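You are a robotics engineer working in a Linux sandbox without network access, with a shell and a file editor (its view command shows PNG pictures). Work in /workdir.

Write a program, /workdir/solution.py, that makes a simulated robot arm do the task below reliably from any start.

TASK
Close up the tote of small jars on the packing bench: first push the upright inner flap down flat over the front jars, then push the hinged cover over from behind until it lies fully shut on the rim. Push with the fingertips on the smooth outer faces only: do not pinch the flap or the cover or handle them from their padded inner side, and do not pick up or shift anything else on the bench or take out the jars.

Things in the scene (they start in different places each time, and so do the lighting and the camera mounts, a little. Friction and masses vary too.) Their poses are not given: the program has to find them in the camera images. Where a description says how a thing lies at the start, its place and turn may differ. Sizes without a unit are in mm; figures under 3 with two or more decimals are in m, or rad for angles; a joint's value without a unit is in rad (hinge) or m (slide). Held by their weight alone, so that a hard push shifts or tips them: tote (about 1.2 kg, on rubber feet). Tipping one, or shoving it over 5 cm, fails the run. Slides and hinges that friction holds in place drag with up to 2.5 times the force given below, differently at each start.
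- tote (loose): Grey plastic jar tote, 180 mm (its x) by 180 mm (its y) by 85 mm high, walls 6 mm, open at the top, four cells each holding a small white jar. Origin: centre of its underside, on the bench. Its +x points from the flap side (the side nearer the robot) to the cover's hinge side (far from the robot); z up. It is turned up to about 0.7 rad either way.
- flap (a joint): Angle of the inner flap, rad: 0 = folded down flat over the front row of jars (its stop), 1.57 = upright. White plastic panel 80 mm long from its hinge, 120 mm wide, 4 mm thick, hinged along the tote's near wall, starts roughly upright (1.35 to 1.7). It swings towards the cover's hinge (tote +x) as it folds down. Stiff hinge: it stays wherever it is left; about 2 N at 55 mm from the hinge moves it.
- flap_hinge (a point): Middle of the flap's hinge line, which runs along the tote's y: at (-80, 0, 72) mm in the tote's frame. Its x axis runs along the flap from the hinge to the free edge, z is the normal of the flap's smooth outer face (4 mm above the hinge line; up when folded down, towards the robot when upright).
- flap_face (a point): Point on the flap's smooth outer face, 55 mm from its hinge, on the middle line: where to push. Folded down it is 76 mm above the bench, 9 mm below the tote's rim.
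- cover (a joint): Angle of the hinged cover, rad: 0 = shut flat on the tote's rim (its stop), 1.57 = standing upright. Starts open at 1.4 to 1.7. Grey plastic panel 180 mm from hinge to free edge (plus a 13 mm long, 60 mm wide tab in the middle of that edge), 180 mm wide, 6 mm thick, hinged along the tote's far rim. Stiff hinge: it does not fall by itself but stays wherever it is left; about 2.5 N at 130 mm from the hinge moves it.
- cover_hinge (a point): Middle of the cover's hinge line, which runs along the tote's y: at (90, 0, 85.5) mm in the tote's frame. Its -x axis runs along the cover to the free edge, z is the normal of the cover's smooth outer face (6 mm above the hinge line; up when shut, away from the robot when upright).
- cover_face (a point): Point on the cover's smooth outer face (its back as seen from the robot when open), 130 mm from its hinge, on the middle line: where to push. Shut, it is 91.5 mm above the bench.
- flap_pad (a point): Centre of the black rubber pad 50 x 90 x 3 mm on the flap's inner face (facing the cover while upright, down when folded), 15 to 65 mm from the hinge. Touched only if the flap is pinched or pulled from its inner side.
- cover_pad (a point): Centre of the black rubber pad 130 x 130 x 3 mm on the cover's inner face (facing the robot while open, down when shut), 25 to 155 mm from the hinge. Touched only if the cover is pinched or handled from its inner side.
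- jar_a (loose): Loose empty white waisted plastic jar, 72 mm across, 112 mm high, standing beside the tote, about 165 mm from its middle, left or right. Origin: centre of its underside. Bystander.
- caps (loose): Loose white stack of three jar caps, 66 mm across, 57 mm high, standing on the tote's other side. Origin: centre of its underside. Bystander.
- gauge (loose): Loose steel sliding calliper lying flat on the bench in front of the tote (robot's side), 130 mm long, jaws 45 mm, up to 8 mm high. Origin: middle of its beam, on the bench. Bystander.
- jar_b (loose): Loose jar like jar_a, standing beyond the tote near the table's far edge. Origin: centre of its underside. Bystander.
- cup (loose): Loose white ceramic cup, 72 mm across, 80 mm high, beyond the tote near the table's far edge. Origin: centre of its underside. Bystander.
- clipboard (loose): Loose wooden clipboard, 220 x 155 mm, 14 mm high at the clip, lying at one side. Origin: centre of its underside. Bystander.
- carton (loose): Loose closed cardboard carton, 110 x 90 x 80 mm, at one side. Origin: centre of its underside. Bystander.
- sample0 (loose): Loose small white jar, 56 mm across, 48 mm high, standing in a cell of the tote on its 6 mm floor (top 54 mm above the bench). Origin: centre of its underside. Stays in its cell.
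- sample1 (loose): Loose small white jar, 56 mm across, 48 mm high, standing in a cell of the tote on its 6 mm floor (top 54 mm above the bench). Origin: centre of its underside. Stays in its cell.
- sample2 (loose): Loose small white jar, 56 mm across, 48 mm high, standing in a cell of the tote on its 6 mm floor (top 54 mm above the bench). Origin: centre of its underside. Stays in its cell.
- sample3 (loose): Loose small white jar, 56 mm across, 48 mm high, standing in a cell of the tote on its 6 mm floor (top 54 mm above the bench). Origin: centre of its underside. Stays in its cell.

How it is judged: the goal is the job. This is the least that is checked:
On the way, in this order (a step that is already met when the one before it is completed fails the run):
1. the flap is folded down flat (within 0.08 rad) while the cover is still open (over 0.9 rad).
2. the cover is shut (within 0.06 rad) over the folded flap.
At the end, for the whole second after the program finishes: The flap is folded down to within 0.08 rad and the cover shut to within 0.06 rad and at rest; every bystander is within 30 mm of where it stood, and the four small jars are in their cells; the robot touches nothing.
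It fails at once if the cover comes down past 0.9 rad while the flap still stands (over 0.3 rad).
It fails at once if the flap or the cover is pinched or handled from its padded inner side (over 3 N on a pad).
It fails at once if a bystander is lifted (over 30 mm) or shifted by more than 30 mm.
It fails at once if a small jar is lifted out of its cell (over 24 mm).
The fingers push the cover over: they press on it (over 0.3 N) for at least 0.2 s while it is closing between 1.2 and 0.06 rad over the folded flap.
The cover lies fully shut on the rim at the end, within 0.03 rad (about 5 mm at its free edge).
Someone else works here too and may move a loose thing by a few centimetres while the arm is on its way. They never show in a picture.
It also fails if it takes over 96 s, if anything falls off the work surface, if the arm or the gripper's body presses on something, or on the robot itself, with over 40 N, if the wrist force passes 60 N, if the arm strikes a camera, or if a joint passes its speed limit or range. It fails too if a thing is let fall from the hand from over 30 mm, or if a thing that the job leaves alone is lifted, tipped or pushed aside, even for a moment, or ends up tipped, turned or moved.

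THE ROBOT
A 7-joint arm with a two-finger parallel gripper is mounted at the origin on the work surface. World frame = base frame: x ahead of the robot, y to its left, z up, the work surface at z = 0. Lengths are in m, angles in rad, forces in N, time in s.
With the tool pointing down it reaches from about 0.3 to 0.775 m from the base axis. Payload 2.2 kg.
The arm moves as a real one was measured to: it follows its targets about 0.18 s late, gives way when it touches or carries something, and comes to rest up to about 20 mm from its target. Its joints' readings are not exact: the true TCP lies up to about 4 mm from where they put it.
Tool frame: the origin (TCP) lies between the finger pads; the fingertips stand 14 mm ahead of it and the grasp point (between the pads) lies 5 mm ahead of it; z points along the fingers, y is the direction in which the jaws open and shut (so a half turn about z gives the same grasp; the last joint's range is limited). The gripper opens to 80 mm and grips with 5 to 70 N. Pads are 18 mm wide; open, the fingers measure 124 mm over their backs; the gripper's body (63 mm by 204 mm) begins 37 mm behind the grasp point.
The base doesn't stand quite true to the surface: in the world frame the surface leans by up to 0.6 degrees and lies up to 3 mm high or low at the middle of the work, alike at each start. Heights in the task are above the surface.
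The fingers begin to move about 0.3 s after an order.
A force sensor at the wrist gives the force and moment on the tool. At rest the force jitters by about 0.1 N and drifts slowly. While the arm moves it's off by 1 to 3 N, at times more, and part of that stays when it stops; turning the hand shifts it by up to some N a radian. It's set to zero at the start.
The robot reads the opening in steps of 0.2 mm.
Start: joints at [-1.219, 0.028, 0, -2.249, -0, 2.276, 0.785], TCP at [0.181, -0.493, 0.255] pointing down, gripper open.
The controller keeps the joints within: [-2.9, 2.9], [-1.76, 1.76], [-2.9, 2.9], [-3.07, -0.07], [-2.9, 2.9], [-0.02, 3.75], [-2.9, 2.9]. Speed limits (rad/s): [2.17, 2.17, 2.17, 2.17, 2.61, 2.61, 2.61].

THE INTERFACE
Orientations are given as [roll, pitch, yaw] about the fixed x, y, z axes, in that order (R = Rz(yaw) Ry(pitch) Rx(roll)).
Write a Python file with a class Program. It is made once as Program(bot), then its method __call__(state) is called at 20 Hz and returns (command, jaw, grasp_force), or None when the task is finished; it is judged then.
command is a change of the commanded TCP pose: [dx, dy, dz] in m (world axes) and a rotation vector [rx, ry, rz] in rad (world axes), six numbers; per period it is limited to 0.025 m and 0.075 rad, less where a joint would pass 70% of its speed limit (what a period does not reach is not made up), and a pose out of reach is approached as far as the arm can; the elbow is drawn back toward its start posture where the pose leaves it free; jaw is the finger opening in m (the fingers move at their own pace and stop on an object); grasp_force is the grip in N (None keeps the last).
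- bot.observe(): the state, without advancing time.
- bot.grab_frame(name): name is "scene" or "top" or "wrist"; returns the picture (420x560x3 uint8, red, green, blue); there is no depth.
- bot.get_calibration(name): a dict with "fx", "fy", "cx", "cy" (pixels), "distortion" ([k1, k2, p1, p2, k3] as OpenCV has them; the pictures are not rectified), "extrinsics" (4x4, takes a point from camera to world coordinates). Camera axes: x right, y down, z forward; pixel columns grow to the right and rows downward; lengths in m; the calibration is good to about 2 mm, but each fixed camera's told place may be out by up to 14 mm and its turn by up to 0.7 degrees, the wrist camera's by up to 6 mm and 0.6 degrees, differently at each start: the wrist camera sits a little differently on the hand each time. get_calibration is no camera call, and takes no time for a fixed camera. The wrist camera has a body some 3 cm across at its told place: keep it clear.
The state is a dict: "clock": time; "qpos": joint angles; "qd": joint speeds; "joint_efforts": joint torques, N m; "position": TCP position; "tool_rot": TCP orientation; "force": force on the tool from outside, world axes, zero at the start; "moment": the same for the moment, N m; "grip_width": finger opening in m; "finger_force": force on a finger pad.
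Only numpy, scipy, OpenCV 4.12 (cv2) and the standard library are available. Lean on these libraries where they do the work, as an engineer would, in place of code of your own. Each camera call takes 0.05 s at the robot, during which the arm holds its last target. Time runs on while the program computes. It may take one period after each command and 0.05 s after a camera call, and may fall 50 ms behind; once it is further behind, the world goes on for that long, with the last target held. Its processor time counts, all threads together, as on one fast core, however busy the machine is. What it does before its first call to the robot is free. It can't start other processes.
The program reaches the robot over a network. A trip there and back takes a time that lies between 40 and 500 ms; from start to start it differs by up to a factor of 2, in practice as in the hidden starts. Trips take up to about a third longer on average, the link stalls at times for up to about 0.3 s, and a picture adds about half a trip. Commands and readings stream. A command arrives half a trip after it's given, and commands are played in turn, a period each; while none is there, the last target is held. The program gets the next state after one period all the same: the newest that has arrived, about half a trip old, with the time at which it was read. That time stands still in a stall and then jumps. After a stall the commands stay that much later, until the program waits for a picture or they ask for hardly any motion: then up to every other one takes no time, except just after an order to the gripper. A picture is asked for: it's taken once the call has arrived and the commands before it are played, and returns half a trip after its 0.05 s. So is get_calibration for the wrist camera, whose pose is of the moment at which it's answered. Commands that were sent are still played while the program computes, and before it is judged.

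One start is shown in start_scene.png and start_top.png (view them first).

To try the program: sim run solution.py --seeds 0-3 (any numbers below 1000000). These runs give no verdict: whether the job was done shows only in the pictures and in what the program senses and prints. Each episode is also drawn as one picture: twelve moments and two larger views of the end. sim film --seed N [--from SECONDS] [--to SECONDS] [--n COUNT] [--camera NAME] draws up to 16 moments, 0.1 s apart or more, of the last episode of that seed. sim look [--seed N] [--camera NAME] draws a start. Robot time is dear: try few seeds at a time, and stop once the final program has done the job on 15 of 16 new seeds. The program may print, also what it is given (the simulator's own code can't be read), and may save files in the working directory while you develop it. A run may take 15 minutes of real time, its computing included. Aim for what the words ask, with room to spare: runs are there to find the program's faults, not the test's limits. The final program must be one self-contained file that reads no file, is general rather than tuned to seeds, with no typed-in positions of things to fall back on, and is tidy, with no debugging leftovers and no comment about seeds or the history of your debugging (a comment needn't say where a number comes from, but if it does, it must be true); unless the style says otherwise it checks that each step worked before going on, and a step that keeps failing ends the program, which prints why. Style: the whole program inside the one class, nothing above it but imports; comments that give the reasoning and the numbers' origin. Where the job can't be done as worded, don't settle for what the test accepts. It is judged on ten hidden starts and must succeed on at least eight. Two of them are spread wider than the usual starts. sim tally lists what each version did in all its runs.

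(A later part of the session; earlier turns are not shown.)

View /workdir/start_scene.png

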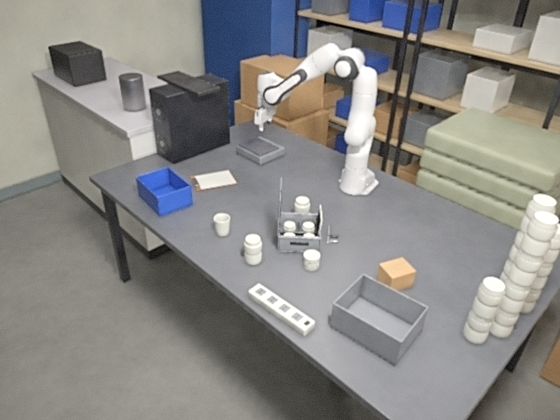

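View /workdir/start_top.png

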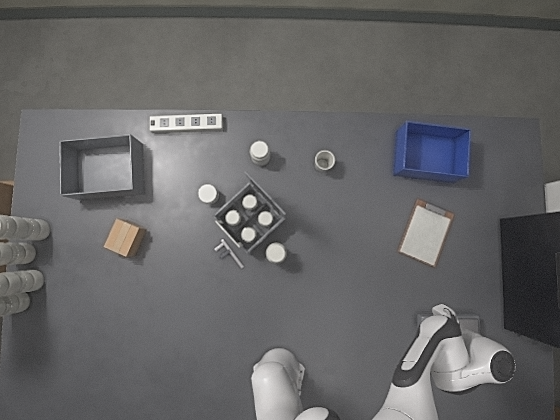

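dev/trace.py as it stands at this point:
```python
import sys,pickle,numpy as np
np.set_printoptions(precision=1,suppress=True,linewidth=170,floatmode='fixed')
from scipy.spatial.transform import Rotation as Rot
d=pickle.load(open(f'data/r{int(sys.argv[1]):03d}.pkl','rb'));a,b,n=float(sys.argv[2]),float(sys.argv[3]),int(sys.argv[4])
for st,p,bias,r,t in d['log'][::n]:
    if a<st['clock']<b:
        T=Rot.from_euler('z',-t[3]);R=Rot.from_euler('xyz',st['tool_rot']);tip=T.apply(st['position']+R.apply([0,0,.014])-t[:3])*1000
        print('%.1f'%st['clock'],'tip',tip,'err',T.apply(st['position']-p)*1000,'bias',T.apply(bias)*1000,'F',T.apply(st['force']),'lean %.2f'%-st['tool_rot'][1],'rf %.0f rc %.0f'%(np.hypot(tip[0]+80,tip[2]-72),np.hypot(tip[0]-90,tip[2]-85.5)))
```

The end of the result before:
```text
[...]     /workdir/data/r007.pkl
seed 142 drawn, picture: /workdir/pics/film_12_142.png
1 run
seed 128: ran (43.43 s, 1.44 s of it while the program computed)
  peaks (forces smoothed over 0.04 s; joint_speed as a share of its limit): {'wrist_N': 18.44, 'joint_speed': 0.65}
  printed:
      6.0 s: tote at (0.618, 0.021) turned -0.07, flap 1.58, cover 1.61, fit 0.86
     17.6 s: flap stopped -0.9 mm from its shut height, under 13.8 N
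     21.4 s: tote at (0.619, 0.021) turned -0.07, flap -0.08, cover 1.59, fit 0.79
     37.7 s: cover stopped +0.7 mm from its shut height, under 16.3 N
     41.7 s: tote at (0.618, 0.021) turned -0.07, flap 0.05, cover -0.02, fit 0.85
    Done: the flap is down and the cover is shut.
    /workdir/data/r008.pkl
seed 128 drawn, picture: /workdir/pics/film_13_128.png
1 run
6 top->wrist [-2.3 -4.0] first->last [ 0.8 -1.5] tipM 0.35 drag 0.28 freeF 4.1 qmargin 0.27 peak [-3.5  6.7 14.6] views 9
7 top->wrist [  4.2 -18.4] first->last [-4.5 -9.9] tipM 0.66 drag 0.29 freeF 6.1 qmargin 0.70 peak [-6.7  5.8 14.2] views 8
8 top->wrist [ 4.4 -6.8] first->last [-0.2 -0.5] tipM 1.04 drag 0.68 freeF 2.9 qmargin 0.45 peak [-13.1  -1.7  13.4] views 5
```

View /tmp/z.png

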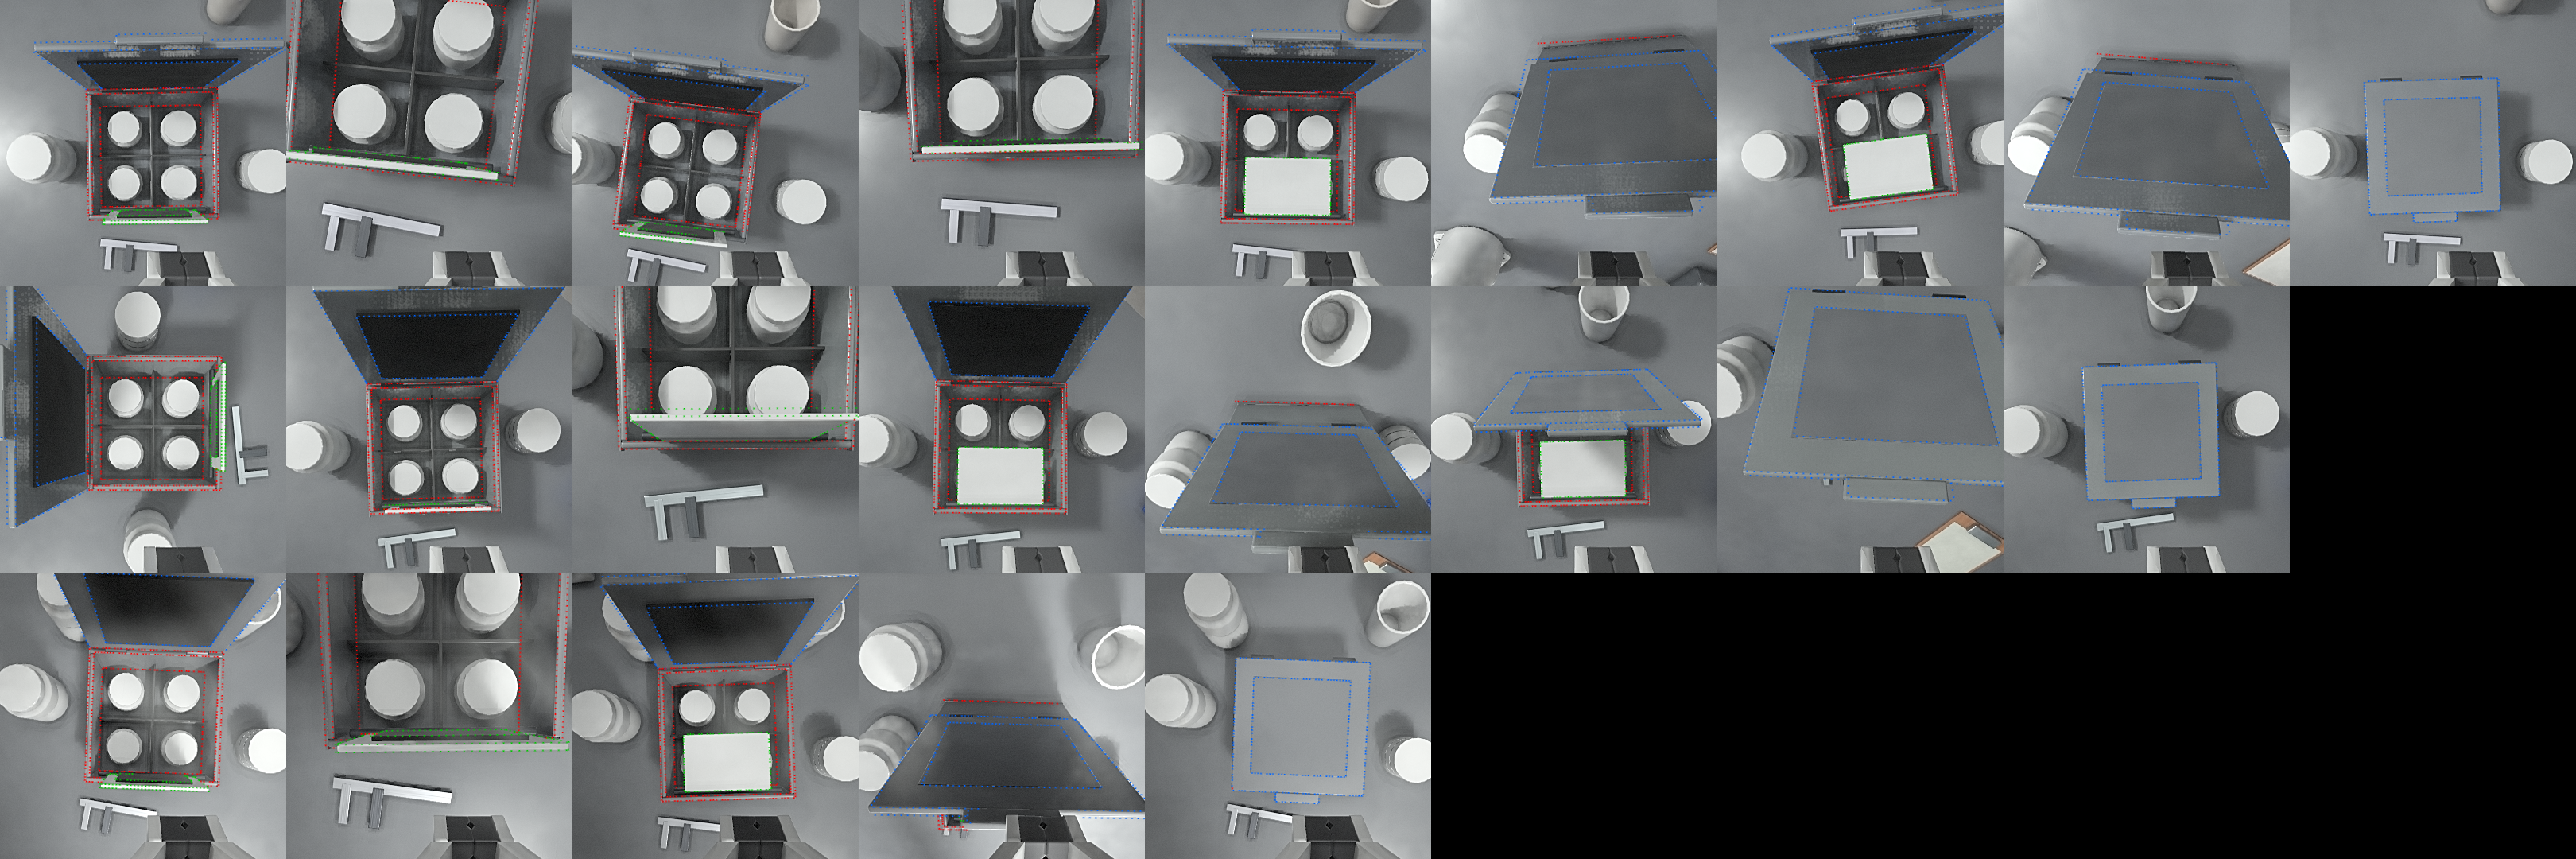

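```bash
cd /workdir; python3 dev/trace.py 8 28 38 3; sim film --seed 128 --from 27 --to 33 --n 12 --camera wrist; sim film --seed 128 --from 27 --to 36 --n 6 --camera scene
```

```text
28.2 tip [124.6   0.2 251.3] err [14.3  0.1 -0.6] bias [0.0 0.0 0.0] F [-2.0 -0.8  0.0] lean -0.14 rf 272 rc 169
28.3 tip [121.5   0.1 251.0] err [15.3  0.1 -0.0] bias [0.0 0.0 0.0] F [-1.9 -0.7  0.3] lean -0.16 rf 269 rc 168
28.5 tip [117.3   0.1 250.8] err [15.3  0.1  1.1] bias [0.0 0.0 0.0] F [-1.6 -1.0  0.6] lean -0.17 rf 266 rc 168
28.6 tip [114.2   0.0 250.8] err [16.2  0.0  2.3] bias [0.0 0.0 0.0] F [-2.2 -1.6  0.4] lean -0.19 rf 264 rc 167
28.8 tip [109.4  -0.1 250.6] err [15.5 -0.1  3.4] bias [0.0 0.0 0.0] F [-2.2 -0.8  0.6] lean -0.21 rf 260 rc 166
28.9 tip [104.2  -0.2 249.8] err [14.4 -0.2  4.0] bias [0.0 0.0 0.0] F [ 0.2 -1.1  1.1] lean -0.23 rf 256 rc 165
29.1 tip [104.0  -0.2 249.8] err [19.3 -0.2  6.1] bias [0.0 0.0 0.0] F [ 2.4 -0.6  1.3] lean -0.23 rf 256 rc 165
29.2 tip [101.5  -0.3 249.8] err [24.0 -0.3  8.8] bias [0.0 0.0 0.0] F [ 2.2 -0.7  1.9] lean -0.24 rf 254 rc 165
29.4 tip [ 98.4  -0.5 249.7] err [27.8 -0.5 11.7] bias [0.0 0.0 0.0] F [ 2.5 -0.8  2.9] lean -0.26 rf 252 rc 164
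29.5 tip [ 94.8  -0.6 249.5] err [31.2 -0.6 14.7] bias [0.0 0.0 0.0] F [ 2.1 -0.6  3.7] lean -0.27 rf 249 rc 164
29.6 tip [ 94.2  -0.6 249.1] err [37.3 -0.6 17.6] bias [0.0 0.0 0.0] F [ 2.6 -0.6  5.9] lean -0.28 rf 248 rc 164
29.8 tip [ 90.0  -0.8 247.3] err [39.7 -0.8 19.5] bias [0.0 0.0 0.0] F [ 2.3 -1.3  6.3] lean -0.28 rf 244 rc 162
30.0 tip [ 86.3  -0.9 245.1] err [42.3 -0.9 21.2] bias [0.0 0.0 0.0] F [ 2.4 -0.6  5.6] lean -0.27 rf 240 rc 160
30.1 tip [ 80.7  -1.0 242.8] err [42.8 -1.0 23.1] bias [0.0 0.0 0.0] F [ 1.9 -0.6  5.8] lean -0.26 rf 235 rc 158
30.3 tip [ 74.1  -1.1 240.3] err [42.3 -1.1 24.8] bias [0.0 0.0 0.0] F [ 1.6 -0.6  5.4] lean -0.26 rf 228 rc 156
30.4 tip [ 66.9  -1.1 236.7] err [40.9 -1.2 25.9] bias [0.0 0.0 0.0] F [ 1.5 -1.1  6.7] lean -0.25 rf 221 rc 153
30.6 tip [ 59.7  -1.2 232.7] err [39.4 -1.3 26.6] bias [0.0 0.0 0.0] F [ 1.4 -1.1  6.5] lean -0.24 rf 213 rc 150
30.7 tip [ 53.4  -1.2 228.9] err [38.6 -1.3 27.8] bias [0.0 0.0 0.0] F [ 0.9 -0.8  6.5] lean -0.23 rf 206 rc 148
30.9 tip [ 47.9  -1.3 225.4] err [38.5 -1.4 29.4] bias [0.0 0.0 0.0] F [ 0.9 -1.6  6.7] lean -0.23 rf 200 rc 146
31.0 tip [ 42.2  -1.3 221.5] err [37.9 -1.4 30.9] bias [0.0 0.0 0.0] F [ 0.1 -1.2  7.1] lean -0.22 rf 193 rc 144
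31.2 tip [ 33.8  -1.4 215.4] err [34.4 -1.5 30.5] bias [0.0 0.0 0.0] F [-0.0 -1.7  7.2] lean -0.21 rf 183 rc 142
31.3 tip [ 28.4  -1.4 211.0] err [33.7 -1.5 31.8] bias [0.0 0.0 0.0] F [ 0.1 -0.5  7.2] lean -0.20 rf 176 rc 140
31.5 tip [ 22.4  -1.4 205.7] err [32.2 -1.6 32.5] bias [0.0 0.0 0.0] F [-0.7 -0.7  7.1] lean -0.19 rf 168 rc 138
31.6 tip [ 16.7  -1.5 200.1] err [30.6 -1.6 33.0] bias [0.0 0.0 0.0] F [-1.2 -0.7  7.2] lean -0.18 rf 161 rc 136
31.8 tip [ 11.1  -1.5 194.3] err [29.0 -1.7 33.5] bias [0.0 0.0 0.0] F [-1.3 -1.0  7.0] lean -0.17 rf 152 rc 134
31.9 tip [  5.9  -1.5 188.6] err [27.5 -1.7 34.2] bias [0.0 0.0 0.0] F [-2.5 -1.1  7.2] lean -0.16 rf 145 rc 133
32.0 tip [  1.6  -1.6 183.4] err [26.6 -1.8 35.6] bias [0.0 0.0 0.0] F [-2.3 -1.0  7.0] lean -0.15 rf 138 rc 132
32.2 tip [ -4.9  -1.6 175.0] err [23.2 -1.8 34.0] bias [0.0 0.0 0.0] F [-2.8 -0.8  7.5] lean -0.14 rf 127 rc 130
32.4 tip [ -9.9  -1.7 167.8] err [21.0 -1.9 33.7] bias [0.0 0.0 0.0] F [-3.6 -1.0  6.9] lean -0.13 rf 119 rc 129
32.5 tip [-14.2  -1.7 161.1] err [19.3 -1.9 34.0] bias [0.0 0.0 0.0] F [-4.1 -1.1  7.0] lean -0.12 rf 111 rc 129
32.7 tip [-18.6  -1.7 153.4] err [16.9 -1.9 33.5] bias [0.0 0.0 0.0] F [-4.1 -1.2  6.3] lean -0.11 rf 102 rc 128
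32.8 tip [-20.9  -1.7 149.3] err [16.6 -1.9 36.6] bias [0.0 0.0 0.0] F [-4.4 -1.0  5.9] lean -0.10 rf 97 rc 128
33.0 tip [-25.9  -1.6 139.5] err [13.0 -1.8 34.2] bias [0.0 0.0 0.0] F [-5.2 -0.6  5.9] lean -0.09 rf 87 rc 128
33.1 tip [-29.4  -1.6 131.6] err [10.5 -1.8 32.9] bias [0.0 0.0 0.0] F [-4.8 -1.3  5.7] lean -0.08 rf 78 rc 128
33.3 tip [-32.1  -1.5 124.5] err [ 8.1 -1.7 30.3] bias [0.0 0.0 0.0] F [-4.0 -0.3  4.5] lean -0.07 rf 71 rc 128
33.4 tip [-33.9  -1.4 119.3] err [ 6.5 -1.6 27.3] bias [0.0 0.0 0.0] F [-3.5 -0.3  4.2] lean -0.05 rf 66 rc 128
33.6 tip [-35.4  -1.3 114.2] err [ 4.8 -1.5 23.4] bias [0.0 0.0 0.0] F [-2.5 -0.6  4.7] lean -0.04 rf 61 rc 129
33.7 tip [-36.6  -1.1 108.5] err [ 3.4 -1.4 19.0] bias [0.0 0.0 0.0] F [-2.8 -0.7  4.1] lean -0.02 rf 57 rc 129
33.9 tip [-37.3  -1.1 105.0] err [ 2.6 -1.3 16.8] bias [0.0 0.0 0.0] F [-2.6 -0.4  4.4] lean -0.02 rf 54 rc 129
34.0 tip [-37.6  -1.1 103.2] err [ 2.3 -1.3 16.4] bias [0.0 0.0 0.0] F [-2.9 -0.5  4.3] lean -0.02 rf 53 rc 129
34.2 tip [-37.7  -1.0 102.0] err [ 2.2 -1.3 16.6] bias [0.0 0.0 0.0] F [-3.0 -0.6  4.7] lean -0.02 rf 52 rc 129
34.3 tip [-37.9  -1.0 101.0] err [ 2.0 -1.3 17.0] bias [0.0 0.0 0.0] F [-3.0 -0.7  4.5] lean -0.02 rf 51 rc 129
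34.5 tip [-38.0  -1.0  99.8] err [ 1.9 -1.3 17.1] bias [0.0 0.0 0.0] F [-2.7 -0.7  4.3] lean -0.02 rf 50 rc 129
34.6 tip [-38.2  -1.0  98.3] err [ 1.7 -1.3 16.9] bias [0.0 0.0 0.0] F [-2.6 -0.5  4.4] lean -0.02 rf 49 rc 129
34.8 tip [-38.4  -1.0  96.9] err [ 1.5 -1.3 16.9] bias [0.0 0.0 0.0] F [-2.9 -0.6  4.2] lean -0.02 rf 49 rc 129
34.9 tip [-38.5  -1.0  95.4] err [ 1.4 -1.3 16.7] bias [0.0 0.0 0.0] F [-2.9 -0.4  4.2] lean -0.02 rf 48 rc 129
35.1 tip [-38.7  -1.0  94.0] err [ 1.2 -1.3 16.7] bias [0.0 0.0 0.0] F [-3.2 -0.5  4.3] lean -0.02 rf 47 rc 129
35.2 tip [-38.8  -1.0  92.7] err [ 1.1 -1.2 16.7] bias [0.0 0.0 0.0] F [-3.1 -0.5  4.5] lean -0.02 rf 46 rc 129
35.4 tip [-38.9  -1.0  91.6] err [ 1.1 -1.2 17.0] bias [0.0 0.0 0.0] F [-3.6 -0.3  4.9] lean -0.02 rf 46 rc 129
35.4 tip [-38.9  -1.0  91.6] err [ 1.1 -1.2 18.3] bias [0.0 0.0 0.0] F [-3.6 -0.3  4.9] lean -0.02 rf 46 rc 129
35.6 tip [-39.0  -0.9  88.9] err [ 0.9 -1.2 17.0] bias [0.0 0.0 0.0] F [-3.3 -0.5  4.5] lean -0.02 rf 44 rc 129
35.8 tip [-39.0  -0.9  88.6] err [ 0.9 -1.2 18.0] bias [0.0 0.0 0.0] F [-4.8 -0.8  7.3] lean -0.02 rf 44 rc 129
35.9 tip [-39.0  -0.9  88.6] err [ 0.9 -1.2 19.4] bias [0.0 0.0 0.0] F [-4.9 -0.7  7.4] lean -0.02 rf 44 rc 129
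36.1 tip [-39.0  -0.9  88.6] err [ 0.9 -1.2 20.7] bias [0.0 0.0 0.0] F [-4.8 -0.8  7.6] lean -0.02 rf 44 rc 129
36.2 tip [-39.0  -0.9  88.6] err [ 0.9 -1.2 22.0] bias [0.0 0.0 0.0] F [-5.0 -0.8  8.5] lean -0.02 rf 44 rc 129
36.4 tip [-39.0  -0.9  88.5] err [ 0.9 -1.2 23.3] bias [0.0 0.0 0.0] F [-5.5 -0.7  9.7] lean -0.02 rf 44 rc 129
36.6 tip [-39.0  -0.9  88.5] err [ 0.9 -1.2 24.7] bias [0.0 0.0 0.0] F [-5.8 -0.8 10.6] lean -0.02 rf 44 rc 129
36.7 tip [-39.0  -0.9  88.4] err [ 0.9 -1.2 26.0] bias [0.0 0.0 0.0] F [-6.2 -0.9 11.6] lean -0.02 rf 44 rc 129
36.8 tip [-39.0  -0.9  88.4] err [ 0.9 -1.2 26.8] bias [0.0 0.0 0.0] F [-6.5 -0.8 12.5] lean -0.02 rf 44 rc 129
37.5 tip [-39.0  -0.9  88.3] err [ 0.9 -1.2 26.7] bias [0.0 0.0 0.0] F [-8.4 -1.1 16.7] lean -0.02 rf 44 rc 129
37.6 tip [-39.0  -0.9  88.3] err [ 0.9 -1.2 26.7] bias [0.0 0.0 0.0] F [-8.4 -1.1 16.7] lean -0.02 rf 44 rc 129
37.8 tip [-39.0  -0.9  88.3] err [ 0.9 -1.2 24.7] bias [0.0 0.0 0.0] F [-8.3 -1.1 16.7] lean -0.02 rf 44 rc 129
38.0 tip [-39.0  -0.9  88.3] err [ 0.9 -1.2 19.7] bias [0.0 0.0 0.0] F [-8.3 -1.0 16.6] lean -0.02 rf 44 rc 129
picture: /workdir/pics/part_0_128.png
picture: /workdir/pics/part_1_128.png
```

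View /workdir/pics/part_0_128.png

View /workdir/pics/part_1_128.png

```bash
cd /workdir; cat solution.py
```

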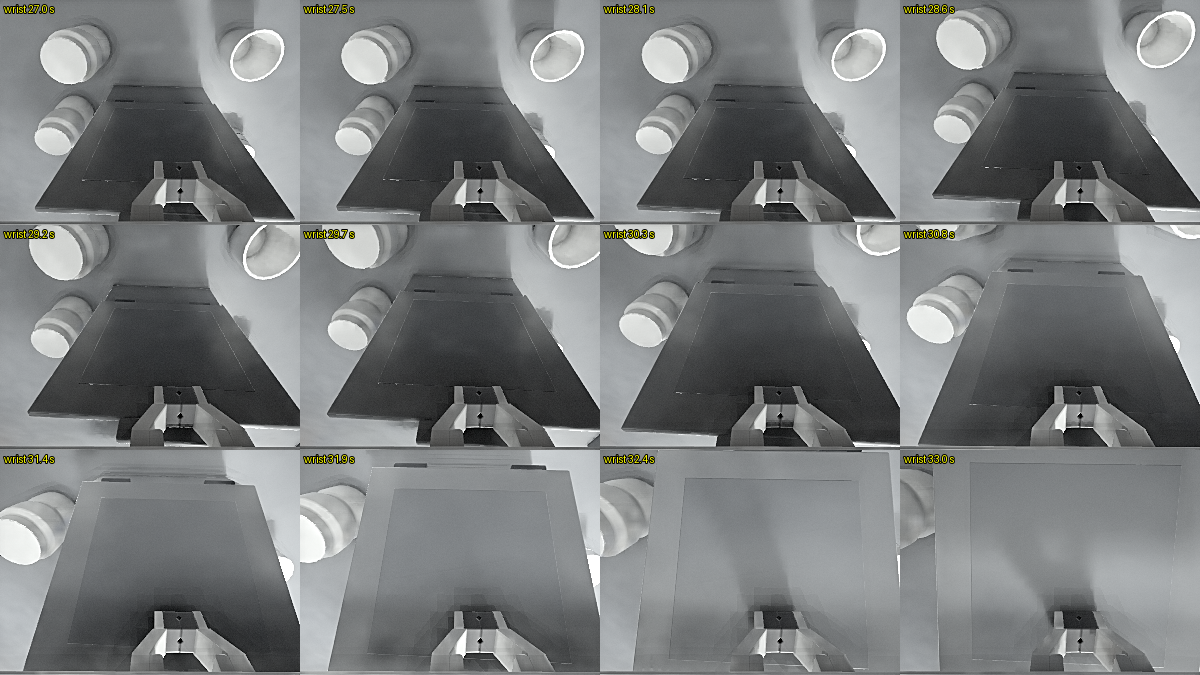

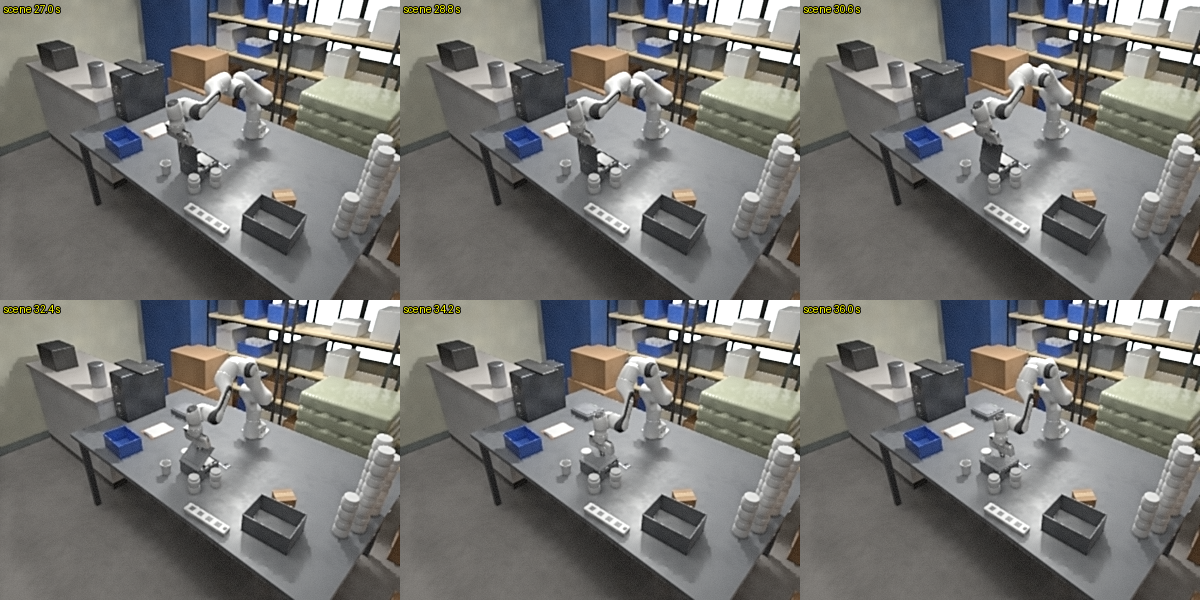

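```text
import itertools
from collections import namedtuple

import cv2
import numpy as np
from scipy.ndimage import map_coordinates
from scipy.optimize import minimize
from scipy.spatial.transform import Rotation, Slerp


class Program:
    """Folds the tote's flap down, then pushes its cover shut, with closed fingertips.

    The top camera finds the four jar lids. From then on the wrist camera fits a
    wire model of the tote (place, turn, flap angle, cover angle) just before and
    after each push. A push follows the panel's arc about its hinge and ends by
    feeling for the stop. Lengths are in m, angles in rad, forces in N, times in s.
    """

    class Failure(Exception):
        """A step did not work; the message says why."""

    # An estimate of the tote is a vector with these entries. Z only takes up the
    # camera's error of depth: the arm reckons with the bench at z = 0, good to 3 mm.
    X, Y, Z, YAW, FLAP, COVER = range(6)

    # The two panels, from the task's drawing. hinge: in the tote's frame. side: which
    # way along the tote's x the shut panel lies from its hinge. length: to the free
    # edge (for the cover, that of its tab).
    # first, last: how far from the hinge the fingertips push, upright and shut. The
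    # cover is met high up because the hand's body, 46 mm behind the fingertips, must
    # pass over the tab. Sliding down to the drawing's 130 mm also makes the fingers'
    # friction hold the tote's far side down, against the push that would tip it.
    # lean_open, lean_shut: the hand's lean (positive: fingertips ahead of the hand
    # along the tote's x). It makes the tips meet the face before the fingers' sides
    # do, and over the flap it keeps the wrist camera some 30 mm off the open cover.
    Panel = namedtuple("Panel", "name part index hinge side length thickness "
                                "first last lean_open lean_shut")
    FLAP_PANEL = Panel("flap", 1, FLAP, (-0.080, 0, 0.072), 1, 0.080, 0.004,
                       0.056, 0.058, 0.30, 0.38)
    COVER_PANEL = Panel("cover", 2, COVER, (0.090, 0, 0.0855), -1, 0.193, 0.006,
                        0.171, 0.130, -0.35, 0.0)

    # Solid parts as (frame, low corner, high corner) in mm, from the drawing. Frame 0
    # is the tote's; 1 and 2 are the flap's and cover's, with x from the hinge to the
    # free edge and z out of the smooth face.
    WALLS = [(0, (-90, -90, 0), (-84, 90, 85)), (0, (84, -90, 0), (90, 90, 85)),
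             (0, (-90, -90, 0), (90, -84, 85)), (0, (-90, 84, 0), (90, 90, 85)),
             (0, (-90, -90, 0), (90, 90, 6))]
    PANELS = [(1, (0, -60, 0), (80, 60, 4)), (1, (15, -45, -3), (65, 45, 0)),
              (2, (0, -90, 0), (180, 90, 6)), (2, (180, -30, 0), (193, 30, 6)),
              (2, (25, -65, -3), (155, 65, 0))]
    # Level rectangles (frame, x from, x to, half width, z) in mm whose sides show as
    # edges: rim, floor and foot of the tote, then the panels' faces and pads.
    OUTLINES = [(0, -90, 90, 90, 85), (0, -84, 84, 84, 85), (0, -84, 84, 84, 6),
                (0, -90, 90, 90, 0), (1, 0, 80, 60, 0), (1, 0, 80, 60, 4),
                (1, 15, 65, 45, -3), (2, 0, 180, 90, 0), (2, 0, 180, 90, 6),
                (2, 180, 193, 30, 6), (2, 25, 155, 65, -3), (2, 25, 155, 65, 6)]
    LID_HEIGHT = 0.054
    LID_OFFSET = 0.041      # lids from the tote's middle lines, measured in pictures

    DIRECTIONS = 12         # edge directions told apart
    # Share of the model's edges found in sample pictures: about 0.35 by chance, 0.65 or
    # more for a true fit.
    CHANCE, MIN_FIT = 0.35, 0.55
    # From above, a free edge's height shows only to about this; the felt stop is finer.
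    LOOKS_SHUT = 0.015

    PERIOD = 0.05
    TIP = 0.014             # fingertips ahead of the TCP
    TIP_HALF = 0.009        # half the pads' width
    # Distance from shoulder to wrist that keeps the elbow 0.15 rad from its folded
    # limit and 0.4 rad from straight (link lengths of the Franka arm, as pictured).
    WRIST_RANGE = (0.25, 0.705)
    LOOK_LEAN = 0.38        # the wrist camera's tilt on the hand: it then looks down
    # The fingertips come down this far from a face: the errors of the wrist camera
    # (6 mm) and of following a path (about 5 mm), and room to spare.
    GAP = 0.018
    STOP_RISE = 8.0         # more than the stiffest hinge takes (2.5 x 2.5 N)
    PUSH_LIMIT = 22.0       # that hinge with friction and sensor error, and half as much again
    FAST, SLOW, PUSH, FEEL = 0.22, 0.07, 0.05, 0.009       # speeds, m/s
    LAST_TRY = 68.0         # a push begun later could not end within the 96 s

    def __init__(self, bot):
        self.bot = bot
        self.build_model()
        self.state = bot.observe()
        # The pose wanted, and what is added to it to make up for the arm's sag.
        self.position, self.rotation = self.measured_pose()
        self.bias = np.zeros(3)
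        self.camera = bot.get_calibration("wrist")
        self.mount = np.linalg.inv(self.tool_matrix()) @ self.camera["extrinsics"]
        self.tote = None
        self.steps = self.job()

    def __call__(self, state):
        self.state = state
        command = next(self.steps, None)
        return None if command is None else (command, 0.0, 20.0)

    # ------------------------------------------------------------------ the job

    def job(self):
        try:
            yield from self.find_tote()
            yield from self.close(self.FLAP_PANEL)
            yield from self.close(self.COVER_PANEL)
            print("Done: the flap is down and the cover is shut.")
        except self.Failure as failure:
            print(f"Stopped: {failure}.")

    def find_tote(self):
        """Gets the hand above the tote, square to it, with a full estimate."""
        # The ranges are the part of the bench that the arm can work on.
        self.tote = self.find_lids(self.bot.grab_frame("top"), self.bot.get_calibration("top"),
                                   (0.25, 0.9), (-0.6, 0.6))
        # Rise above the open cover (279 mm) before swinging over the bench.
        rise = np.append(self.position[:2], self.overview()[0][2])
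        route = [(rise, self.rotation)]
        for _ in range(4):
            yield from self.travel(route + [self.overview()])
            route = []
            picture, camera = self.wrist_picture()
            x, y, _, aimed = self.tote[:4]
            lids = self.find_lids(picture, camera, (x - 0.18, x + 0.18), (y - 0.18, y + 0.18))
            # The lids look the same after a quarter turn; the cover does not.
            view = self.edge_view(picture, camera)
            turns = [self.fit_panels(view, lids + np.eye(6)[self.YAW] * turn, 1.2)
                     for turn in (-np.pi / 2, 0, np.pi / 2)]
            fits = [self.support(view, tote, self.COVER_PANEL.part) for tote in turns]
            self.tote, fit = turns[np.argmax(fits)], max(fits)
            self.report(fit)
            if fit > self.MIN_FIT and abs(self.tote[self.YAW] - aimed) < 0.4:
                return
        raise self.Failure("the wrist camera cannot make out the tote")

    def close(self, panel):
        """Pushes a panel until both the felt stop and the picture say that it is shut."""
        for _ in range(3):
            if self.state["clock"] > self.LAST_TRY:
                raise self.Failure(f"no time is left to push the {panel.name}")
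            if panel is self.FLAP_PANEL and self.tote[self.COVER] < 1.25:
                raise self.Failure("the cover is not open far enough to reach the flap")
            yield from self.line_up(panel)
            trouble = yield from self.push(panel)
            yield from self.look_from_above()
            if trouble is None and self.tote[panel.index] * panel.length < self.LOOKS_SHUT:
                return
            print(f"The {panel.name} is seen at {self.tote[panel.index]:.2f} rad;"
                  f" {trouble or 'a stop was felt'}.")
        raise self.Failure(f"the {panel.name} would not shut")

    def look_from_above(self):
        """Renews the whole estimate from the overview pose."""
        yield from self.travel([self.overview()])
        for _ in range(3):
            view = self.edge_view(*self.wrist_picture())
            tote = self.fit_panels(view, self.fit_place(view, self.tote), 0.0)
            fit = self.support(view, tote)
            if fit > self.MIN_FIT:
                self.tote = tote
                self.report(fit)
                return
        raise self.Failure(f"the wrist camera has lost the tote (fit {fit:.2f})")

    def line_up(self, panel):
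        """Goes to the start of a push and checks that nobody has moved the tote meanwhile."""
        for _ in range(3):
            yield from self.travel(self.route(panel)[:1])
            view = self.edge_view(*self.wrist_picture())
            before = self.tote
            tote = self.refine(view, self.fit_place(view, before), 4)
            if self.support(view, tote) > self.MIN_FIT and self.same_place(tote, before):
                return
            # So close up only part of the tote shows: the view from above decides.
            yield from self.look_from_above()
            if self.same_place(self.tote, before):
                yield from self.travel(self.route(panel)[:1])
                return
        raise self.Failure("the tote does not stay in place")

    def same_place(self, one, other):
        """Estimates from different viewpoints differ by up to some 8 mm and 0.08 rad."""
        return np.linalg.norm((one - other)[:2]) < 0.012 and abs((one - other)[self.YAW]) < 0.15

    def push(self, panel):
        """Comes down behind the smooth face, follows its arc, presses the panel on its
        stop and lets go. Returns what went wrong, if anything."""
        route = self.route(panel)
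        try:
            yield from self.move(route[:2], self.SLOW, self.state["force"], 8.0)
            yield from self.settle()
            rest = self.state["force"]
            yield from self.move(route[2:], self.PUSH, rest, self.PUSH_LIMIT)
            yield from self.press(panel, rest)
        except self.Failure as failure:
            # The way that the fingers came is known to be free.
            here = np.argmin([np.linalg.norm(pose[0] - self.position) for pose in route])
            yield from self.move(route[max(here - 1, 0)::-1], self.SLOW)
            return str(failure)
        self.tote[panel.index] = 0.0
        yield from self.move([(self.position + [0, 0, 0.04], self.rotation)], self.SLOW)
        return None

    def press(self, panel, rest):
        """Creeps down until the force climbs while the fingertips stand still. That is a
        stop, whatever the sensor's offset, and it must lie at the shut height."""
        down = np.array([0, 0, -self.FEEL * self.PERIOD])
        felt = []
        # The arm yields some 1.3 mm per N, so 60 mm is ample for the forces used.
        for _ in range(int(0.06 / -down[2])):
            height, force = self.state["position"][2], (self.state["force"] - rest)[2]
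            felt.append((height, force))
            on_arrival = next(then for there, then in felt if there < height + 0.0015)
            if force - on_arrival > self.STOP_RISE or force > self.PUSH_LIMIT:
                break
            yield self.step_to(self.position + down, self.rotation)
        else:
            raise self.Failure("no stop was felt")
        yield from self.settle()
        above = self.state["position"][2] - self.push_pose(panel, 0.0, panel.last)[0][2]
        print(f"{self.state['clock']:5.1f} s: {panel.name} stopped {above * 1000:+.1f} mm from its"
              f" shut height, under {(self.state['force'] - rest)[2]:.1f} N")
        if abs(above) > 0.009:
            raise self.Failure("the fingers did not stop at the shut height")

    def report(self, fit):
        x, y, _, yaw, flap, cover = self.tote
        print(f"{self.state['clock']:5.1f} s: tote at ({x:.3f}, {y:.3f}) turned {yaw:.2f},"
              f" flap {flap:.2f}, cover {cover:.2f}, fit {fit:.2f}")

    # ------------------------------------------------------------------ poses

    def frames(self, tote):
        """The frames of tote, flap and cover in the world, as 4 x 4 matrices."""
        c, s = np.cos(tote[self.YAW]), np.sin(tote[self.YAW])
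        base = np.array([[c, -s, 0, tote[0]], [s, c, 0, tote[1]], [0, 0, 1, tote[2]], [0, 0, 0, 1]])
        frames = [base]
        for panel in (self.FLAP_PANEL, self.COVER_PANEL):
            c, s, side = np.cos(tote[panel.index]), np.sin(tote[panel.index]), panel.side
            frames.append(base @ [[side * c, 0, -side * s, panel.hinge[0]], [0, side, 0, 0],
                                  [s, 0, c, panel.hinge[2]], [0, 0, 0, 1]])
        return np.array(frames)

    def reachable_pose(self, tip_at, lean):
        """The TCP pose with the fingertips at tip_at(leans), in the tote's frame, and the
        lean nearest the wanted one that the arm can take."""
        leans = lean + np.linspace(-0.9, 0.9, 361)
        x, y, _, yaw = self.tote[:4]
        turn = Rotation.from_euler("z", yaw)
        axis = turn.apply(np.c_[np.sin(leans), 0 * leans, -np.cos(leans)])
        tcp = turn.apply(tip_at(leans)) + [x, y, 0] - self.TIP * axis
        # The wrist lies 0.206 behind the TCP and 0.088 off the tool's axis; the
        # shoulder is 0.333 high (the Franka's dimensions).
        arm = tcp - 0.206 * axis - [0, 0, 0.333]
        span = np.hypot((arm * axis).sum(1), np.linalg.norm(np.cross(arm, axis), axis=1) - 0.088)
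        good = (span > self.WRIST_RANGE[0]) & (span < self.WRIST_RANGE[1]) & (abs(leans) < 0.5)
        if not good.any():
            raise self.Failure("the tote is out of the arm's reach")
        best = np.argmin(np.where(good, abs(leans - lean), np.inf))
        # Leaning forward on a tote turned far to the right would run the last joint
        # into its limit; the hand then stays turned back about its own axis.
        spare = max(np.arctan2(y, x) - yaw - 0.85, 0) if lean > 0 else 0
        return tcp[best], turn * Rotation.from_euler("YXZ", [-leans[best], np.pi, -spare])

    def overview(self):
        """The camera is about 0.45 above the tote's middle, the fingers over the cover's top."""
        return self.reachable_pose(lambda leans: np.array([-0.06, 0, 0.335]), self.LOOK_LEAN)

    def route(self, panel):
        """The poses of a push: 30 mm beyond the free edge, behind the face, then the arc."""
        # The upright flap is seen nearly edge-on, so its sweep always begins at the
        # widest angle it can have. Behind the cover there is no reach to waste.
        start = 1.72 if panel is self.FLAP_PANEL else max(self.tote[panel.index], 0.1)
        # The arc ends 4 mm short of the stop, whose height is known no better. The
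        # fingertips slide towards the hinge soonest, while the push is most level.
        angles = np.linspace(start, 0.004 / panel.last, 25)
        radii = panel.last + (panel.first - panel.last) * (angles / max(start, 1.4)) ** 2.5
< truncated lines 279-295 >
...dius * along + off[:, None] * out

        return self.reachable_pose(tip_at, panel.lean_shut + share * (panel.lean_open - panel.lean_shut))

    # ------------------------------------------------------------------ motion

    def measured_pose(self):
        return np.array(self.state["position"]), Rotation.from_euler("xyz", self.state["tool_rot"])

    def tool_matrix(self):
        position, rotation = self.measured_pose()
        matrix = np.eye(4)
        matrix[:3, :3], matrix[:3, 3] = rotation.as_matrix(), position
        return matrix

    def step_to(self, position, rotation, correction=0.0):
        """The command that takes the wanted pose to a new one, and adds to the bias."""
        bias = np.clip(self.bias + correction, -0.025, 0.025)
        command = np.r_[position + bias - self.position - self.bias,
                        (rotation * self.rotation.inv()).as_rotvec()]
        self.position, self.rotation, self.bias = position, rotation, bias
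        return command

    def move(self, poses, speed, rest=None, limit=None):
        """Follows straight lines through poses. With a resting force given, the move is
        near the tote: it steers out sideways errors and gives up at limit."""
        points = np.array([self.position] + [pose[0] for pose in poses])
        turns = Rotation.concatenate([self.rotation] + [pose[1] for pose in poses])
        # A radian of turning counts as 0.4 m of travel, which keeps the wrist joints slow.
        legs = np.maximum(np.linalg.norm(np.diff(points, axis=0), axis=1),
                          0.4 * (turns[1:] * turns[:-1].inv()).magnitude())
        knots = np.r_[0, np.cumsum(legs + 1e-6)]
        # Constant speed, with half a second's ramp at either end.
        pace = np.convolve(np.ones(int(knots[-1] / speed / self.PERIOD) + 1), np.ones(10))
        way = np.minimum(np.cumsum(pace) / pace.sum(), 1) * knots[-1]
        path = np.stack([np.interp(way, knots, column) for column in points.T], 1)
        for count, rotation in enumerate(Slerp(knots, turns)(way)):
            correction = 0.0
            if rest is not None:
                force = np.linalg.norm(self.state["force"] - rest)
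                if force > limit:
                    raise self.Failure(f"the fingers met {force:.0f} N on their way")
                # Only the error across the path is used, so the link's delay does not
                # count as error. A gain of 0.7 / s is stable with up to 1 s of delay.
                # The first 4 mm are let be: fingertips that stick would only be strained.
                errors = path[:count + 1] - self.state["position"]
                error = errors[np.argmin((errors ** 2).sum(1))]
                correction = 0.7 * self.PERIOD * error * (1 - 0.004 / max(np.linalg.norm(error), 0.004))
            yield self.step_to(path[count], rotation, correction)

    def travel(self, poses):
        """A move in the open. Commands are changes of pose, so reckoning on from where
        the arm came to rest takes out its offset from the target."""
        yield from self.move(poses, self.FAST)
        yield from self.settle()
        self.position, self.rotation = self.measured_pose()
        self.bias = np.zeros(3)

    def settle(self):
        """Waits until all commands are played and the arm is at rest."""
        self.bot.get_calibration("wrist")       # answered only after the commands before it
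        since, place = self.bot.observe()["clock"], np.full(3, np.inf)
        for _ in range(60):
            yield np.zeros(6)
            if np.linalg.norm(self.state["position"] - place) > 0.0005:
                since, place = self.state["clock"], self.state["position"]
            elif self.state["clock"] - since > 0.2:
                return

    # ------------------------------------------------------------------ vision

    def build_model(self):
        """Points 4 mm apart along the outlines, and the solids that may hide them."""
        rows = []
        for frame, x0, x1, half, z in self.OUTLINES:
            corners = np.array([[x0, -half, z], [x1, -half, z], [x1, half, z], [x0, half, z]])
            for a, b in zip(corners, np.roll(corners, -1, 0)):
                length = np.linalg.norm(b - a)
                count = max(int(length / 4), 1)
                for share in (np.arange(count) + 0.5) / count:
                    rows.append(np.r_[frame, (a + share * (b - a)) / 1000, (b - a) / length])
        rows = np.array(rows)
        self.part, self.points, self.tangents = rows[:, 0].astype(int), rows[:, 1:4], rows[:, 4:]
        frame, low, high = zip(*(self.WALLS + self.PANELS))
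        # Shrunk a little, so that a solid does not hide its own near edges.
        self.solids = np.array(frame), np.array(low) / 1000 + 0.0004, np.array(high) / 1000 - 0.0004

    def wrist_picture(self):
        picture = self.bot.grab_frame("wrist")
        self.state = self.bot.observe()
        return picture, dict(self.camera, extrinsics=self.tool_matrix() @ self.mount)

    @staticmethod
    def project(camera, points):
        """World points to pixels. The cameras' distortion is radial and of first order."""
        pose = np.asarray(camera["extrinsics"])
        local = (points - pose[:3, 3]) @ pose[:3, :3]
        flat = local[..., :2] / np.maximum(local[..., 2:], 0.01)
        flat = flat * (1 + camera["distortion"][0] * (flat ** 2).sum(-1, keepdims=True))
        return flat * [camera["fx"], camera["fy"]] + [camera["cx"], camera["cy"]]

    def find_lids(self, picture, camera, x_range, y_range):
        """A rough estimate from the square of four white lids on the dark floor."""
        cell = 0.004
        x, y = np.meshgrid(np.arange(*x_range, cell), np.arange(*y_range, cell), indexing="ij")
        pixels = self.project(camera, np.dstack([x, y, np.full_like(x, self.LID_HEIGHT)]))
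        plan = cv2.remap(np.log(picture.min(2).astype(np.float32) + 20), pixels.astype(np.float32),
                         None, cv2.INTER_LINEAR, borderMode=cv2.BORDER_REPLICATE)
        # A disc inside a 56 mm jar against a ring around it, with slack for its place.
        radius = np.hypot(*np.mgrid[-11:12, -11:12]) * cell
        disc, ring = radius < 0.022, (radius > 0.031) & (radius < 0.043)
        lid = cv2.filter2D(plan, -1, disc / disc.sum() - ring / ring.sum())
        lid = (lid + cv2.dilate(lid, np.ones((3, 3)))) / 2
        found, corner = [], self.LID_OFFSET * np.sqrt(2) / cell
        for yaw in np.arange(0, np.pi / 2, 0.04):
            four = np.array([cv2.warpAffine(lid, np.array([[1, 0, -corner * np.sin(angle)],
                                                           [0, 1, -corner * np.cos(angle)]]), lid.shape[::-1])
                             for angle in yaw + np.pi / 4 + np.arange(4) * np.pi / 2])
            score = four.mean(0) + four.min(0)
            found.append((score.max(), x.flat[score.argmax()], y.flat[score.argmax()], yaw))
        score, x, y, yaw = max(found)
        # In sample pictures the tote scored 0.95 or more, and over twice anything else.
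        # Half that is let through, as the wrist camera's fit has the last word.
        if score < 0.47:
            raise self.Failure("the tote's four jars are not to be seen")
        # Of the four quarter turns take the one whose flap best faces the robot.
        away = np.arctan2(y, x) / 2
        yaw = away + (yaw - away + np.pi / 4) % (np.pi / 2) - np.pi / 4
        return np.array([x, y, 0, yaw, np.pi / 2, np.pi / 2])

    def edge_view(self, picture, camera):
        """For each direction, every pixel's distance to the nearest edge of that direction."""
        grey = cv2.cvtColor(picture, cv2.COLOR_RGB2GRAY).astype(np.float32)
        grey = cv2.GaussianBlur(grey, (0, 0), 0.9)
        du, dv = cv2.Sobel(grey, -1, 1, 0), cv2.Sobel(grey, -1, 0, 1)
        # Low thresholds, as the grey rim is faint on the grey bench. The camera's
        # sharpening puts weak echoes beside strong edges; those are dropped.
        edges = cv2.Canny(du.astype(np.int16), dv.astype(np.int16), 14, 28, L2gradient=True) > 0
        size = cv2.magnitude(du, dv)
        edges &= size > 0.4 * cv2.dilate(size, np.ones((7, 7)))
        rows, columns = np.nonzero(edges)
        angles = np.arctan2(dv[edges], du[edges])
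        distances = []
        for direction in np.arange(self.DIRECTIONS) * np.pi / self.DIRECTIONS:
            alike = abs(np.sin(angles - direction)) < 0.3
            blank = np.ones(grey.shape, np.uint8)
            blank[rows[alike], columns[alike]] = 0
            distances.append(cv2.distanceTransform(blank, cv2.DIST_L2, 3))
        # The closed fingers, with some 5 mm around them, hide what lies behind.
        fingers = np.array([[x, y, z] for z, half in ((0.017, 0.018), (-0.03, 0.035))
                            for x in (-0.013, 0.013) for y in (-half, half)])
        outline = self.project(dict(camera, extrinsics=self.mount), fingers)
        clear = cv2.fillConvexPoly(np.ones_like(grey), cv2.convexHull(outline.astype(np.int32)), 0)
        # Only the flap's edges have something white beside them.
        white = np.minimum(cv2.dilate(grey, np.ones((5, 5))) / np.percentile(grey, 99.5), 1) ** 2
        return dict(camera=camera, clear=clear, white=white, distances=np.array(distances))

    def world_points(self, tote, chosen, along=0.0):
        frames = self.frames(tote)[self.part[chosen]]
        points = self.points[chosen] + along * self.tangents[chosen]
        return np.einsum("nij,nj->ni", frames[:, :3, :3], points) + frames[:, :3, 3]

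    def visible_edges(self, view, tote, part=None):
        """The model points in sight (of one part or all), each with the direction of its
        edge in the picture and the pixels per metre at its distance."""
        chosen = np.arange(len(self.part)) if part is None else np.flatnonzero(self.part == part)
        points, camera = self.world_points(tote, chosen), view["camera"]
        # Where the line from each point to the camera enters and leaves each solid.
        frame, low, high = self.solids
        inverse = np.linalg.inv(self.frames(tote))[frame]
        start = points @ inverse[:, :3, :3].transpose(0, 2, 1) + inverse[:, None, :3, 3]
        ray = (inverse @ camera["extrinsics"][:, 3])[:, None, :3] - start + 1e-12
        a, b = (low[:, None] - start) / ray, (high[:, None] - start) / ray
        hidden = (np.maximum(np.minimum(a, b).max(2), 0) < np.maximum(a, b).min(2)).any(0)
        pixels = self.project(camera, points)
        seen = np.flatnonzero(~hidden & (map_coordinates(view["clear"], pixels.T[::-1], order=0) > 0))
        du, dv = (self.project(camera, self.world_points(tote, chosen, 0.001)) - pixels).T
        directions = np.round(np.arctan2(du, -dv) / np.pi * self.DIRECTIONS) % self.DIRECTIONS
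        # Points that fall together count once, or a panel seen edge-on would fit any line.
        cells = np.c_[directions, pixels // 5] @ [1, 100, 100000]
        seen = seen[np.unique(cells[seen], return_index=True)[1]]
        scale = camera["fx"] / np.linalg.norm(points[seen] - camera["extrinsics"][:3, 3], axis=1)
        return chosen[seen], directions[seen], scale

    def matches(self, view, points, directions, scale, slack):
        """Near 1 for each point within slack (m) and a pixel of a like edge, else near 0."""
        pixels = self.project(view["camera"], points)
        where = np.broadcast_arrays(directions, pixels[..., 1], pixels[..., 0])
        distance = map_coordinates(view["distances"], where, order=int(points.ndim == 2), cval=99)
        return 1 / (1 + (distance / (1 + slack * scale)) ** 2)

    def fit_place(self, view, tote):
        """The best place within 60 mm and 0.3 rad: a coarse grid, then a fine one."""
        for step, count in ((0.005, 12), (0.002, 4)):
            chosen, directions, scale = (column[::3] for column in self.visible_edges(view, tote))
            grid = np.arange(-count, count + 1) * step
            shifts = np.array(list(itertools.product(grid, grid, [0])))
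            found = []
            for turn in grid[::2] * 5:
                turned = tote + np.eye(6)[self.YAW] * turn
                points = self.world_points(turned, chosen) + shifts[:, None]
                scores = self.matches(view, points, directions, scale, step / 2).sum(1)
                found.append((scores.max(), turned + np.r_[shifts[scores.argmax()], 0, 0, 0]))
            tote = max(found, key=lambda entry: entry[0])[1]
        return tote

    def fit_panels(self, view, tote, least):
        """Tries each panel at every angle from least up, in steps of 3 mm at its free
        edge, then polishes the whole estimate."""
        for panel in (self.COVER_PANEL, self.FLAP_PANEL):
            found = []
            for angle in np.arange(least, 1.85, 0.003 / panel.length):
                trial = tote.copy()
                trial[panel.index] = angle
                chosen, directions, scale = self.visible_edges(view, trial, panel.part)
                points = self.world_points(trial, chosen)
                matches = self.matches(view, points, directions, scale, 0.001)
                if panel is self.FLAP_PANEL:
                    pixels = self.project(view["camera"], points)
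                    matches *= map_coordinates(view["white"], pixels.T[::-1], order=0)
                found.append(((matches - self.CHANCE).sum(), trial))
            tote = max(found, key=lambda entry: entry[0])[1]
            if tote[self.COVER] < 0.9:      # the cover hides the flap
                break
        return self.refine(view, tote, 6)

    def refine(self, view, tote, free):
        """Polishes the first so many numbers of an estimate."""
        # Units that move the picture by about a pixel each.
        units = np.diag([0.001, 0.001, 0.002, 0.01, 0.02, 0.01])[:free]
        simplex = np.vstack([np.zeros(free), 2 * np.eye(free)])
        for slack in (0.002, 0.0005):
            chosen, directions, scale = self.visible_edges(view, tote)

            def misfit(change):
                trial = tote + change @ units
                points = self.world_points(trial, chosen)
                # The bench, as this camera sees it, lies within about 8 mm of z = 0.
                return (trial[self.Z] / 0.003) ** 2 - self.matches(view, points, directions, scale, slack).sum()

            best = minimize(misfit, simplex[0], method="Nelder-Mead",
                            options=dict(initial_simplex=simplex, xatol=0.1, fatol=0.1, maxfev=300))
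            tote = tote + best.x @ units
        return tote

    def support(self, view, tote, part=None):
        """The share of the model's edges (of one part or all) that the picture bears out."""
        chosen, directions, scale = self.visible_edges(view, tote, part)
        matches = self.matches(view, self.world_points(tote, chosen), directions, scale, 0.001)
        return matches.sum() / max(len(matches), 50)
```

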